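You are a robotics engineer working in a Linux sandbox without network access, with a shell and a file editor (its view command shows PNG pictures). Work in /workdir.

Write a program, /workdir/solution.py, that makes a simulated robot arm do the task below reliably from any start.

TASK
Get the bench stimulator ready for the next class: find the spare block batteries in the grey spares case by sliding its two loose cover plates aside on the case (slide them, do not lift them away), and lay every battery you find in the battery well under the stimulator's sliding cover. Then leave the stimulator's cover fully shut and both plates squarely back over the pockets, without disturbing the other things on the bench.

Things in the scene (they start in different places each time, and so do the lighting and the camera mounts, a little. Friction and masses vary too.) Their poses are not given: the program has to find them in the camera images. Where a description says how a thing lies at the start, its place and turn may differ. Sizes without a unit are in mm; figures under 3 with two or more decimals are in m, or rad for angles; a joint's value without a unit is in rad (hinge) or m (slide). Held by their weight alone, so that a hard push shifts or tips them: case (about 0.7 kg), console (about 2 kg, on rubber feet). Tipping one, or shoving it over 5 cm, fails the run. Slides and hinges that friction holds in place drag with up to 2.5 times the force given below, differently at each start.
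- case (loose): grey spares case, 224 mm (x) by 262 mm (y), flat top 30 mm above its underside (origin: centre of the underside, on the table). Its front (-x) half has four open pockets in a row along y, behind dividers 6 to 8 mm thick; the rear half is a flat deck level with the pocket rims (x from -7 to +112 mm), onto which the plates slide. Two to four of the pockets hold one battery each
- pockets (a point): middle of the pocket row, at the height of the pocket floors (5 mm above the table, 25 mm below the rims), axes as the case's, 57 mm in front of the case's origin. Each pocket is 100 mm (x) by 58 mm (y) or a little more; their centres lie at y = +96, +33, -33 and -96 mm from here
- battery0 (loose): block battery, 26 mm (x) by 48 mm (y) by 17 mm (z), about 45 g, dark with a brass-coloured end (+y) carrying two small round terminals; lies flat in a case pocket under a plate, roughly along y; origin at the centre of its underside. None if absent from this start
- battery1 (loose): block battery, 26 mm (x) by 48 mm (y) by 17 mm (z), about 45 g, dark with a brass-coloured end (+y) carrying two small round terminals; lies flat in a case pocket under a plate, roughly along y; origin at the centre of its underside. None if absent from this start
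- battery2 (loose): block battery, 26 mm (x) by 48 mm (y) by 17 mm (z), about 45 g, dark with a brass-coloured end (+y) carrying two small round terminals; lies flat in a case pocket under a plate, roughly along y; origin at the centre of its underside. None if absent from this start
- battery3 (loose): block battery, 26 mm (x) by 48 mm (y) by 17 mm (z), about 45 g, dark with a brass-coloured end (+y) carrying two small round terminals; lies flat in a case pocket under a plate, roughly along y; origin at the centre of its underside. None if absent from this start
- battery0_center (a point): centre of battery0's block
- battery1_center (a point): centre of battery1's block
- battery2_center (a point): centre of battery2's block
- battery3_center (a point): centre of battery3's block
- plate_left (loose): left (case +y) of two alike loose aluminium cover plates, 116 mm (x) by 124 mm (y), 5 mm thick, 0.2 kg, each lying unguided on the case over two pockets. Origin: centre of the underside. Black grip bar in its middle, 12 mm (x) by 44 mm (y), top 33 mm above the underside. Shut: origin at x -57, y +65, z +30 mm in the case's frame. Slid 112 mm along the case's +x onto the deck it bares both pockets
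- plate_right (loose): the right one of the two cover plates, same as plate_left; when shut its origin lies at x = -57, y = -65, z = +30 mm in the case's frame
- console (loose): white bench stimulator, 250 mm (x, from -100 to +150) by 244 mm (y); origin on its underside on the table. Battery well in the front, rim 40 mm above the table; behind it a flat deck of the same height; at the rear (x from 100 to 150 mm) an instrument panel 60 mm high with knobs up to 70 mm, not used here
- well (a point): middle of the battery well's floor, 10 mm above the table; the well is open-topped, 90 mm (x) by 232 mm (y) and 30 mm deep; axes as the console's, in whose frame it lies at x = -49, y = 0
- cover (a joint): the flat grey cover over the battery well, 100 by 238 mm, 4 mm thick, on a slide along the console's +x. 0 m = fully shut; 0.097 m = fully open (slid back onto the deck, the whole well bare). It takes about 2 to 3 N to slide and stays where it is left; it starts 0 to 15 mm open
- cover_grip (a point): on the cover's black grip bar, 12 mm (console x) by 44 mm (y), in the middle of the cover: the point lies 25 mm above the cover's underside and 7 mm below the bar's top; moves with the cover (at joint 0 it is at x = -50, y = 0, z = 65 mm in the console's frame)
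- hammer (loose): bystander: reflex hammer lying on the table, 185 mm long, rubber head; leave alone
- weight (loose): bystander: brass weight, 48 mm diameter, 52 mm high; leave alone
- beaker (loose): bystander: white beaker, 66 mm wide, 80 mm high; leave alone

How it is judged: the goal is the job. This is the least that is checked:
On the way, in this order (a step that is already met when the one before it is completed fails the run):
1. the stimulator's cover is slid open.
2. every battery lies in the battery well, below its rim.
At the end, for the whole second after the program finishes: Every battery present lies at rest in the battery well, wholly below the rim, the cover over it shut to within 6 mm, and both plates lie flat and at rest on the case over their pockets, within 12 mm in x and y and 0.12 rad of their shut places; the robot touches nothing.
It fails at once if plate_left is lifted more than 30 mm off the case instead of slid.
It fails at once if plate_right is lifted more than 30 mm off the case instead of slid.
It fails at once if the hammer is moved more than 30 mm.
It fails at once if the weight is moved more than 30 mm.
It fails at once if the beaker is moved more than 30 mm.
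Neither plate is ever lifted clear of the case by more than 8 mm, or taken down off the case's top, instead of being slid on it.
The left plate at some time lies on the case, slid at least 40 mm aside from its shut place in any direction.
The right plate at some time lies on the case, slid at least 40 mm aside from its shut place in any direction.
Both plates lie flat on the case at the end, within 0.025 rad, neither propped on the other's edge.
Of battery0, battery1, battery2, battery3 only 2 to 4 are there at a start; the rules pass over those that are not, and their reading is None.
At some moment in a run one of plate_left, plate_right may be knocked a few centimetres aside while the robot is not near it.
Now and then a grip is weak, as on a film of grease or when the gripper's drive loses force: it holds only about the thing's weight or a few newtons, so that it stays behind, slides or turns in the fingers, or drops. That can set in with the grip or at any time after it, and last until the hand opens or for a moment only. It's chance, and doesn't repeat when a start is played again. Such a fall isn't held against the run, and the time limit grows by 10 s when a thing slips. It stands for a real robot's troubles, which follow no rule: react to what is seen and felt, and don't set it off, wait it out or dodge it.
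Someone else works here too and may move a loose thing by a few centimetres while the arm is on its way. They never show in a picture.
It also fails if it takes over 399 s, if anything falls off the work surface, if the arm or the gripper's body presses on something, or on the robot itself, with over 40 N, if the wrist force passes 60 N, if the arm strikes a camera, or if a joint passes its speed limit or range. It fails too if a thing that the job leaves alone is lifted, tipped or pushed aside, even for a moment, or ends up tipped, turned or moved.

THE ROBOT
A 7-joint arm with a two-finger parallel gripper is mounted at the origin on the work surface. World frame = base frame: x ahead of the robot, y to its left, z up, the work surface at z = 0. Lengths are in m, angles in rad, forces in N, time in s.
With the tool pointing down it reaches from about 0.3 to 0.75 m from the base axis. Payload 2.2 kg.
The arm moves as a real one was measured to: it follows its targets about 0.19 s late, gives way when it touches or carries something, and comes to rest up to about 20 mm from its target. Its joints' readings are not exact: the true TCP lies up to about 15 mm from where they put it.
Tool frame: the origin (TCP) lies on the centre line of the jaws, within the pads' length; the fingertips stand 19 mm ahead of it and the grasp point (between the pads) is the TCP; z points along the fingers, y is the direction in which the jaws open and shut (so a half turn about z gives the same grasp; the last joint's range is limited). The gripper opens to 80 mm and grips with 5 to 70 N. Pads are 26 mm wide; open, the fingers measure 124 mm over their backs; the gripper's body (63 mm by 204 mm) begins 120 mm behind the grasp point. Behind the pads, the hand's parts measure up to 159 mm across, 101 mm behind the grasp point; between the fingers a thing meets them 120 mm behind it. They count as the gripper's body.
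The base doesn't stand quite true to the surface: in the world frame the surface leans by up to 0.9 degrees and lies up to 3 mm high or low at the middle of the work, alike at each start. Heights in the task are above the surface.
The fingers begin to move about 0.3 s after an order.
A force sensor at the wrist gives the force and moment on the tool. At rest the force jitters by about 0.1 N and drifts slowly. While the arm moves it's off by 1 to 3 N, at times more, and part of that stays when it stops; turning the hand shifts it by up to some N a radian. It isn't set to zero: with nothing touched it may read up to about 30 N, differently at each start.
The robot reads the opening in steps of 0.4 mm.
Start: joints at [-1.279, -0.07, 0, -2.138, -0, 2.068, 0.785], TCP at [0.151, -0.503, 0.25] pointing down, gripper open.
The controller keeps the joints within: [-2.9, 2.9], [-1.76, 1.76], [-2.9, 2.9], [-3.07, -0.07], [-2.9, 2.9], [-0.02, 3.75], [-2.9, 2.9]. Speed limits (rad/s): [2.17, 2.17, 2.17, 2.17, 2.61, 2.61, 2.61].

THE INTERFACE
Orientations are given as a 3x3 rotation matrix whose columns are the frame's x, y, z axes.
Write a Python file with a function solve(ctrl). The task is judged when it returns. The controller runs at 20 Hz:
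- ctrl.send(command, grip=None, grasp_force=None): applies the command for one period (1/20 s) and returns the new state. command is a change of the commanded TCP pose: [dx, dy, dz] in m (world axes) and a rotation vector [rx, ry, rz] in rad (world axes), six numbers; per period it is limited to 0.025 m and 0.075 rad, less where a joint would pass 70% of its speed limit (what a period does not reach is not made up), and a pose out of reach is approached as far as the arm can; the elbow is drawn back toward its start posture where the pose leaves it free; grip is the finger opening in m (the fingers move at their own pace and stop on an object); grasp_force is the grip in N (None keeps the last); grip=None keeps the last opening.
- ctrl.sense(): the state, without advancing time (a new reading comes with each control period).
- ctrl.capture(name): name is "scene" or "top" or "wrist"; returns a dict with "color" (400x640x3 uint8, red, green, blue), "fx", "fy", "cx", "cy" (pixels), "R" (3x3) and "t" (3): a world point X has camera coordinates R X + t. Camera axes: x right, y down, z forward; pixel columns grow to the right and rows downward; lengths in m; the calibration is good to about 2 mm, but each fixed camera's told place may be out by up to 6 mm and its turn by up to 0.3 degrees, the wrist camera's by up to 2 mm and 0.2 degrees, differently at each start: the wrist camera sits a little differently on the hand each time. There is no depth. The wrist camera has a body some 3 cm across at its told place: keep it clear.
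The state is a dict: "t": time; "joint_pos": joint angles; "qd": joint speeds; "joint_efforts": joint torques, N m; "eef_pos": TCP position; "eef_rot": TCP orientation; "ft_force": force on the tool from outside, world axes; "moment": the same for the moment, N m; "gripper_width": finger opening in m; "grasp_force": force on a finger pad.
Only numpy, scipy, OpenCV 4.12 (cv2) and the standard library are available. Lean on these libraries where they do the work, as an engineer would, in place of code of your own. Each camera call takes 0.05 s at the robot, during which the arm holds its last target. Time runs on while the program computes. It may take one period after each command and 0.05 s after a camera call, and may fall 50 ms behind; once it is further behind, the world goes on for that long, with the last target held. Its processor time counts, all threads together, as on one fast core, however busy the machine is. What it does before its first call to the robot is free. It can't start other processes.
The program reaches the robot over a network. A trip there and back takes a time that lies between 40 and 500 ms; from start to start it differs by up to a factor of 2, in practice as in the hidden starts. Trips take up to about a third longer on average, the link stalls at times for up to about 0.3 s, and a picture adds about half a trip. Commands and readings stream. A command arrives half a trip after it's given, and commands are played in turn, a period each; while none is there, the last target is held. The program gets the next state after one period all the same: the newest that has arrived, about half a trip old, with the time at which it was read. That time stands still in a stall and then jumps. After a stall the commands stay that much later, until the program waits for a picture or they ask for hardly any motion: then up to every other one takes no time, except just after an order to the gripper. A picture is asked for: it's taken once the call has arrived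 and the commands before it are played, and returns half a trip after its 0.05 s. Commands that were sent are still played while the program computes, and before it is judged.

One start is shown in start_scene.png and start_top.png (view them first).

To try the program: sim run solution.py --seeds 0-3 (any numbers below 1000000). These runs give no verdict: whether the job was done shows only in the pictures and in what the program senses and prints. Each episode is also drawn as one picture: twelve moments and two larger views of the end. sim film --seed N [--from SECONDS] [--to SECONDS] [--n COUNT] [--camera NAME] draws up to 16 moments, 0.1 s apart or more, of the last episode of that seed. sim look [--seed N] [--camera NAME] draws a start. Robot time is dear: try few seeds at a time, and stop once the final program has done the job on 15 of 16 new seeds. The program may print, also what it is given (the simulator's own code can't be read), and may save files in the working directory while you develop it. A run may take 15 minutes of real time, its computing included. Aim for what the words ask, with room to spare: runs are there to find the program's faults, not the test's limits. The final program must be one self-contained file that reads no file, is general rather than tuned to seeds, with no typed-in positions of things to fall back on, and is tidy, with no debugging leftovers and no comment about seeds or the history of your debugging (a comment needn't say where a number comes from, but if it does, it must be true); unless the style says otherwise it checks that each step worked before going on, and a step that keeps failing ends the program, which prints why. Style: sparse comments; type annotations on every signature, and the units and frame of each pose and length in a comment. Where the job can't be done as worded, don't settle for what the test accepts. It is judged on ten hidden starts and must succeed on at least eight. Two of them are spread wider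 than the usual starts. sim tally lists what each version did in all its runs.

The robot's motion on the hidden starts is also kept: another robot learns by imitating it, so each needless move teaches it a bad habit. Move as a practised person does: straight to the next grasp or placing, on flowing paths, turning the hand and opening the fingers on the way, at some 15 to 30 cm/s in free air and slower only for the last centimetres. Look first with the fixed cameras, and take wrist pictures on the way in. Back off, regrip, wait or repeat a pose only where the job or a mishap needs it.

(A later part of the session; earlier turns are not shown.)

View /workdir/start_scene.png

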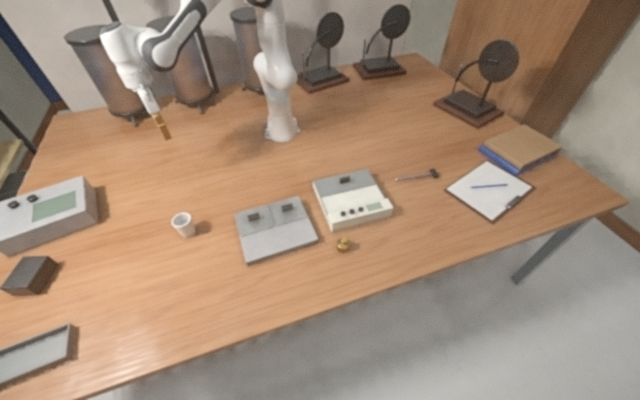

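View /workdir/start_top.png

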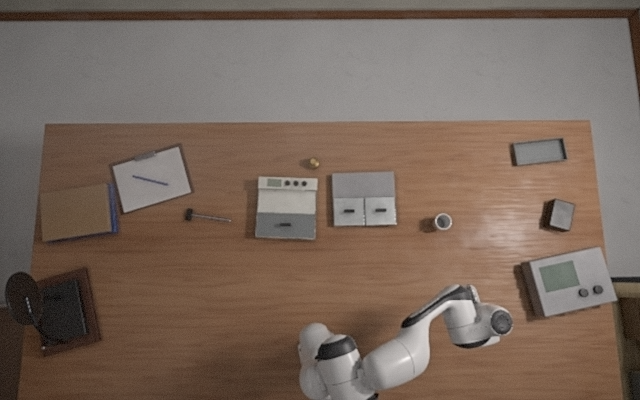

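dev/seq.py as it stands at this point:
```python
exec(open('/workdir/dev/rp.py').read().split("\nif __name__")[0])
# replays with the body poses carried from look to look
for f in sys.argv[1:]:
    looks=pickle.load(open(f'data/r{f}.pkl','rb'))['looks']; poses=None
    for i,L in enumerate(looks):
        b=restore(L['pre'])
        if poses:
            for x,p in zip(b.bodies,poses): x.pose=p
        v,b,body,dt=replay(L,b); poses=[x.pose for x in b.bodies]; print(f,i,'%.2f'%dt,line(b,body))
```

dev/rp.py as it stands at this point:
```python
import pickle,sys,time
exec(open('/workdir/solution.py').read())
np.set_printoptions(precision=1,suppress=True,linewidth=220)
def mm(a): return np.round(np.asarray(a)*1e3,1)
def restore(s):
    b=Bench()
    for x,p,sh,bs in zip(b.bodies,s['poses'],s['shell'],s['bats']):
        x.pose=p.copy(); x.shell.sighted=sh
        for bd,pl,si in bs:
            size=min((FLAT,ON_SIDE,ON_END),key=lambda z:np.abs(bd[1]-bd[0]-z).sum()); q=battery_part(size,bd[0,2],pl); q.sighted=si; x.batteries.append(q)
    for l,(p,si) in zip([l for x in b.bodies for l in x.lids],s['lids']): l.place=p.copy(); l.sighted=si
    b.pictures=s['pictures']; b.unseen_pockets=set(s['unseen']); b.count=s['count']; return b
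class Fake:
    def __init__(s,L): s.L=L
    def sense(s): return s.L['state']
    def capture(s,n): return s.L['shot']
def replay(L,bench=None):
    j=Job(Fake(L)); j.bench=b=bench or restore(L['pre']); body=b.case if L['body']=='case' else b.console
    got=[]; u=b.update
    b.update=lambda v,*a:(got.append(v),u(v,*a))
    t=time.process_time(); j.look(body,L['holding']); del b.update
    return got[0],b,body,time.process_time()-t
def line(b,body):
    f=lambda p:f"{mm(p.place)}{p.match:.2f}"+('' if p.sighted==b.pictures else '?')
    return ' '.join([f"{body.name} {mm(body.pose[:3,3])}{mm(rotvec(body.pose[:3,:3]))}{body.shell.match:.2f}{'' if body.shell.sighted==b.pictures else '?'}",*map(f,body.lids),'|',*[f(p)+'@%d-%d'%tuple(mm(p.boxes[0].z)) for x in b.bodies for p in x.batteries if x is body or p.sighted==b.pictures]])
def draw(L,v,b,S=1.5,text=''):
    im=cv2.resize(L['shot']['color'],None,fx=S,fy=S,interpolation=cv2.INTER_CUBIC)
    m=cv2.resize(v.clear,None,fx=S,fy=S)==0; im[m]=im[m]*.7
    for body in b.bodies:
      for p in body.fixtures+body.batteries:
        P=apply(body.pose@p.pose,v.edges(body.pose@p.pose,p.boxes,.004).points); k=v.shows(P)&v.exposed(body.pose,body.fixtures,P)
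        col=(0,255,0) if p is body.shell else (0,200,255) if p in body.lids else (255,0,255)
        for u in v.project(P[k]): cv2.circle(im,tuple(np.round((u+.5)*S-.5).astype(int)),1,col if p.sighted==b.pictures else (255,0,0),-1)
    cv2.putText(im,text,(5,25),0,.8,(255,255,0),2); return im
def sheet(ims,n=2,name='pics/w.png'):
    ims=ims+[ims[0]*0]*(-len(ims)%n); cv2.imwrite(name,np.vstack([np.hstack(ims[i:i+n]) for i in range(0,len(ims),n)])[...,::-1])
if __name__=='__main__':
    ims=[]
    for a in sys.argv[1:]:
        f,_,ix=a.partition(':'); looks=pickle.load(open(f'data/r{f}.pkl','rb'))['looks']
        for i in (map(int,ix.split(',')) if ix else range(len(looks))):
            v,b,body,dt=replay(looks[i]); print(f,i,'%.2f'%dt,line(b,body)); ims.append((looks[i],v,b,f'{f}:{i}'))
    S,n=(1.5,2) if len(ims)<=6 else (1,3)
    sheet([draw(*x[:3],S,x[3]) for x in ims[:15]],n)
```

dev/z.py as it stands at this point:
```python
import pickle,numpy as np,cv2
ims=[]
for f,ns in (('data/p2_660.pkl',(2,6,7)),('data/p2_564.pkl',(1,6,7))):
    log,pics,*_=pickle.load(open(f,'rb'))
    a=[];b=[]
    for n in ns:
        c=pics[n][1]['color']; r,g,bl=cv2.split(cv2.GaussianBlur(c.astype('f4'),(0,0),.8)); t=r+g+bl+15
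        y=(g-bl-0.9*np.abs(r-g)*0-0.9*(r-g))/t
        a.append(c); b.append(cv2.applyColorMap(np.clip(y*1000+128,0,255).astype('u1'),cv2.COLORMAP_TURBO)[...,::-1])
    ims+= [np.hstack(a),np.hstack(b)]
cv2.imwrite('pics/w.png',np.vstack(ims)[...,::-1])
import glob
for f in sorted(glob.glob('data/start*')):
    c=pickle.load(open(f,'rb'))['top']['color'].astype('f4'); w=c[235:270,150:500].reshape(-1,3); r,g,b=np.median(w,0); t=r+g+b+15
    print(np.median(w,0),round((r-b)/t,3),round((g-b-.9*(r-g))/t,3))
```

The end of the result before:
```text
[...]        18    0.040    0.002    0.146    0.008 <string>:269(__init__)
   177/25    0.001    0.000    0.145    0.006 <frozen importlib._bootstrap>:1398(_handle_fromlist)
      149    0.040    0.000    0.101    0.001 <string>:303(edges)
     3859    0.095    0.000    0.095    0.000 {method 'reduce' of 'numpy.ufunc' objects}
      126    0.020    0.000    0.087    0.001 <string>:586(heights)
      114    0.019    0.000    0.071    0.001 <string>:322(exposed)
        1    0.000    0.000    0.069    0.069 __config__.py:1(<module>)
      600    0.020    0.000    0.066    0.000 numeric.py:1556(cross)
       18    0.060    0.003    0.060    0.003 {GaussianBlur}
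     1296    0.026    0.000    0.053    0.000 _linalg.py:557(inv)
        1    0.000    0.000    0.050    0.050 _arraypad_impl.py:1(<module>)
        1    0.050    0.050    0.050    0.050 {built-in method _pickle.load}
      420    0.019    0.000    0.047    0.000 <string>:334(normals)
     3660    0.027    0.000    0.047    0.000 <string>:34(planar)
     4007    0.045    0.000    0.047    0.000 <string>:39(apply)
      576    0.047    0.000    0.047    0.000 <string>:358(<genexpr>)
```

```bash
cd /workdir; export OMP_NUM_THREADS=1; python3 dev/rp.py 2:8,5 3:6,7,12,4; cat > dev/z.py <<'E'
exec(open('/workdir/dev/rp.py').read().split("\nif __name__")[0])
for f in ('data/p2_660.pkl','data/p2_564.pkl'):
    log,pics,*_=pickle.load(open(f,'rb'))
    for a,b,h in ((pics[2][0],pics[3][0],.01),(pics[8][0],len(log),.035)):
        k=a+np.argmin([l[0][2] for l in log[a:b]]); F0=log[k-40][2]['ft_force'][2]
        print([(mm(kinematics(log[i][2]['joint_pos']+JOINT_ZERO)[0][:3,3]-[0,0,.019+h]),round(log[i][2]['ft_force'][2]-F0,1).item()) for i in range(k-2,k+16,3)])
E
python3 dev/z.py
```

View /workdir/pics/w.png

```text
2 8 0.15 console [ 542.  -278.5   -1.1][   1.9    0.1 -139.6]1.00 [48.8  0.   0. ]0.84 | [ -52.8   78.4 6274.5]0.86@10-27 [ -52.1   22.8 6273.1]0.79@10-27
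2 5 0.15 case [641.  221.    1.4][   1.6    0.5 -126.3]0.72 [51.  64.1  8.6]0.00? [ 55.3 -66.5  -7.7]0.98 | [ -63.1   33.1 6225.1]0.00?@5-22 [-65.1 -95.2  54.6]0.89@5-22
3 6 0.16 case [ 539.3 -293.3   -2. ][-1.4 -1.  53. ]0.67 [ 58.3  76.  -78.8]0.97 [ 53.8 -63.1   5.8]0.00? | [-52.5 -94.8  27.1]0.00?@5-22 [ -46.3   99.3 6129. ]0.71@5-22 [-43.2  34.2  91.5]0.71@5-22
3 7 0.12 case [ 544.1 -293.3   -2. ][-1.5 -1.  42.8]0.60 [55.9 72.6 11.3]0.00? [ 53.8 -63.1   5.8]0.00? | [-52.5 -94.8  27.1]0.00?@5-22 [ -53.3   97.  6070.5]0.82@5-22 [-48.3  33.7 102.2]0.79@5-22
3 12 0.13 case [ 539.  -296.4   -2.6][-1.7 -1.1 -2.7]0.65 [ 54.5  74.  -18.6]0.00? [ 53.8 -63.1   5.8]0.00? | [-52.5 -94.8  27.1]0.00?@5-22 [-51.6  95.7 174.4]0.89@5-22 [-44.6  34.5 149.5]0.79@5-22
3 4 0.06 console [562.4 277.4   4.2][  2.5  -3.1 -98.7]0.93 [41.7  0.   0. ]0.00? |
[(array([ 478.8, -363.9,    1.8]), -0.1), (array([ 479. , -364.1,   -0.9]), 7.0), (array([ 479. , -364.1,   -0.9]), 7.0), (array([ 479. , -364.1,   -0.9]), 7.0), (array([ 479. , -364.1,   -0.9]), 7.0), (array([ 479. , -364.1,   -0.9]), 7.2)]
[(array([732.8, 305.1,   9.7]), -1.4), (array([731.4, 304.9,   6.5]), -0.6), (array([731.6, 306. ,   5.9]), 4.5), (array([731.2, 305.9,   6. ]), 2.4), (array([731.1, 306. ,   6.3]), 0.2), (array([730.9, 305.8,   6.1]), 0.8)]
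[(array([506. , 196.5,   7.1]), -0.7), (array([506.3, 196.5,   4. ]), 8.8), (array([506.3, 196.6,   4.1]), 7.4), (array([506.3, 196.6,   4.1]), 7.3), (array([506.3, 196.6,   4.1]), 7.3), (array([506.3, 196.6,   4.1]), 7.5)]
[(array([ 636.7, -199.3,    0.6]), 3.1), (array([ 636.7, -199.3,    0.3]), 5.8), (array([ 636.7, -199.3,    0.2]), 8.1), (array([ 637.1, -199.5,    0.1]), 8.6), (array([ 637.2, -199.6,    0.1]), 8.4), (array([ 637.3, -199.6,    0.1]), 8.6)]
```

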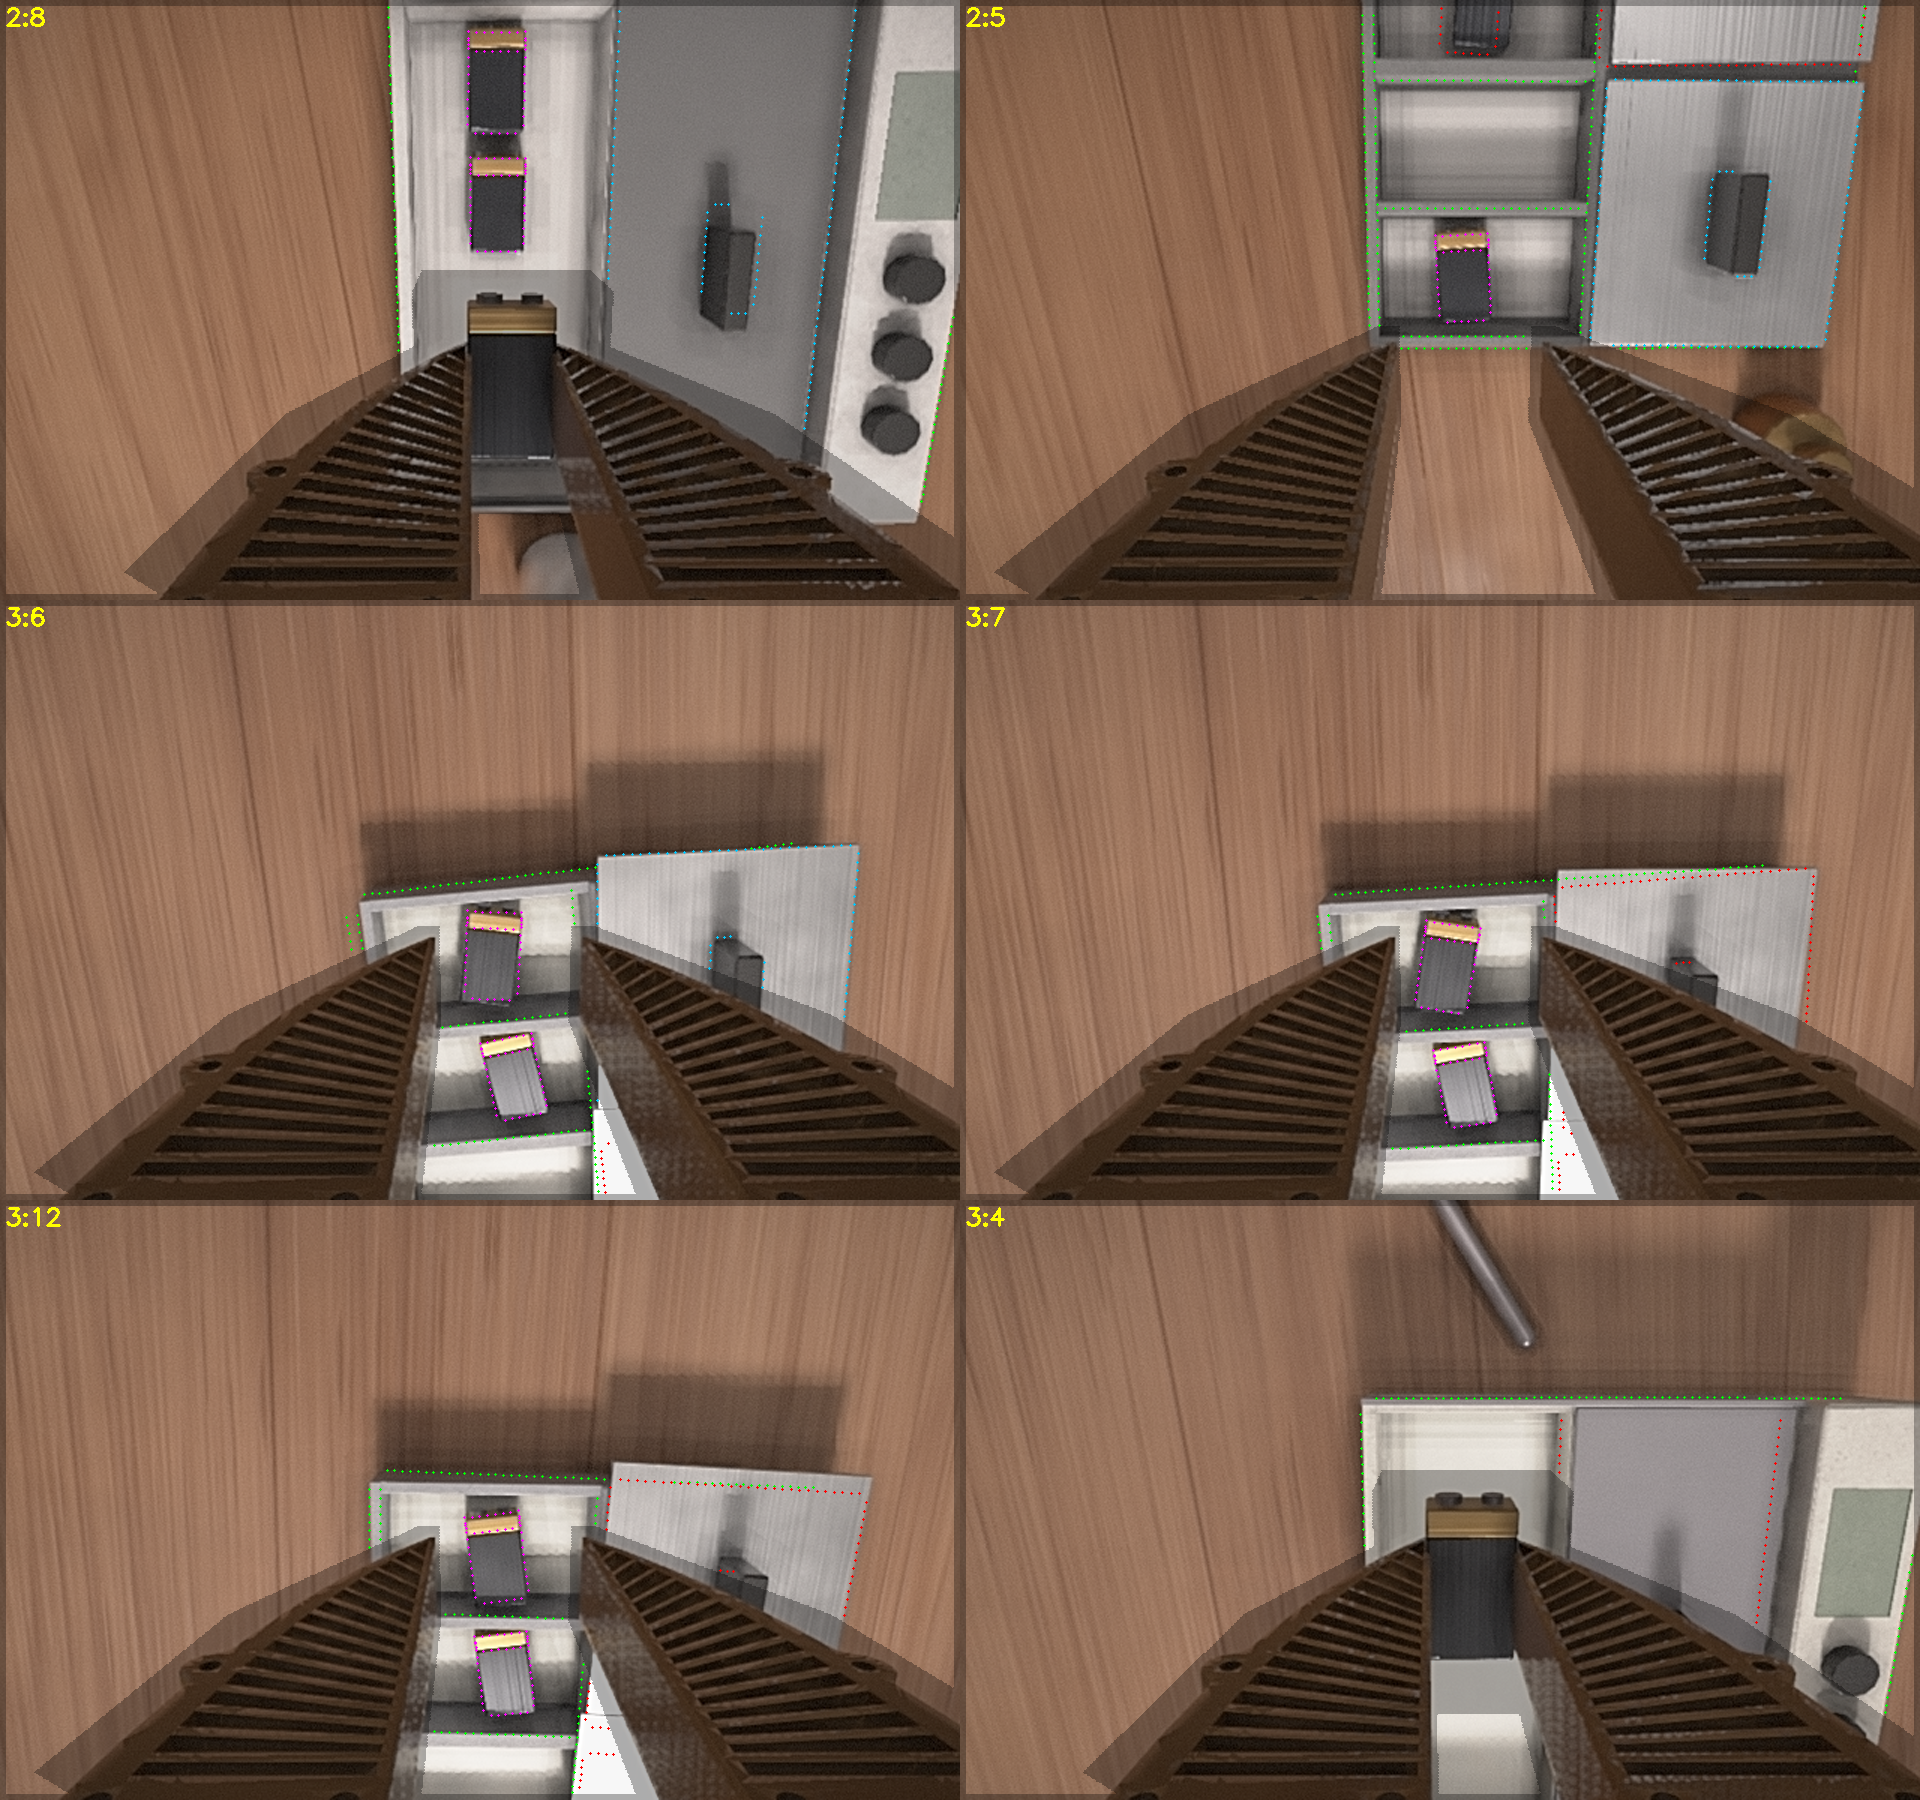

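```bash
cd /workdir; export OMP_NUM_THREADS=1; cat > dev/z.py <<'E'
exec(open('/workdir/dev/rp.py').read().split("\nif __name__")[0])
for f,ix in (('2',(0,4,6,9,10,14)),('3',(0,4))):
  looks=pickle.load(open(f'data/r{f}.pkl','rb'))['looks']
  for i in ix:
    v,b,body,_=replay(looks[i]); xs=np.arange(.101,.149,.00025); ys=np.arange(-.0,.118,.00025)
    P=v.project(apply(body.pose,grid(xs,ys,[.0605]))).reshape(len(xs),len(ys),2); g=v.read(v.gold,P); l=v.read(v.light,P)
    lo,hi=np.percentile(g,[10,90]); m=g>(lo+hi)/2; a=xs[m.sum(1)>m.sum(1).max()/2]; c=ys[m.sum(0)>m.sum(0).max()/2]
    print(f,i,mm([a[0],a[-1],c[0],c[-1]]),round(hi-lo,3),np.median(l[m])-np.median(l[~m]))
E
python3 dev/z.py
```

```text
2 0 [109.3 143.8  25.   84.5] 0.03 -0.27672005
2 4 [109.3 144.   24.2  84.2] 0.029 -0.2933836
2 6 [109.3 144.   24.8  84.2] 0.03 -0.28512955
2 9 [109.3 143.8  26.   85.5] 0.03 -0.00248003
2 10 [109.3 143.   24.8  84.5] 0.03 -0.27922392
2 14 [109.  143.   24.8  84.2] 0.03 -0.28461504
3 0 [109.3 144.   25.5  84.8] 0.046 0.5592847
3 4 [109.8 144.3  26.   86. ] 0.036 -0.3213625
```

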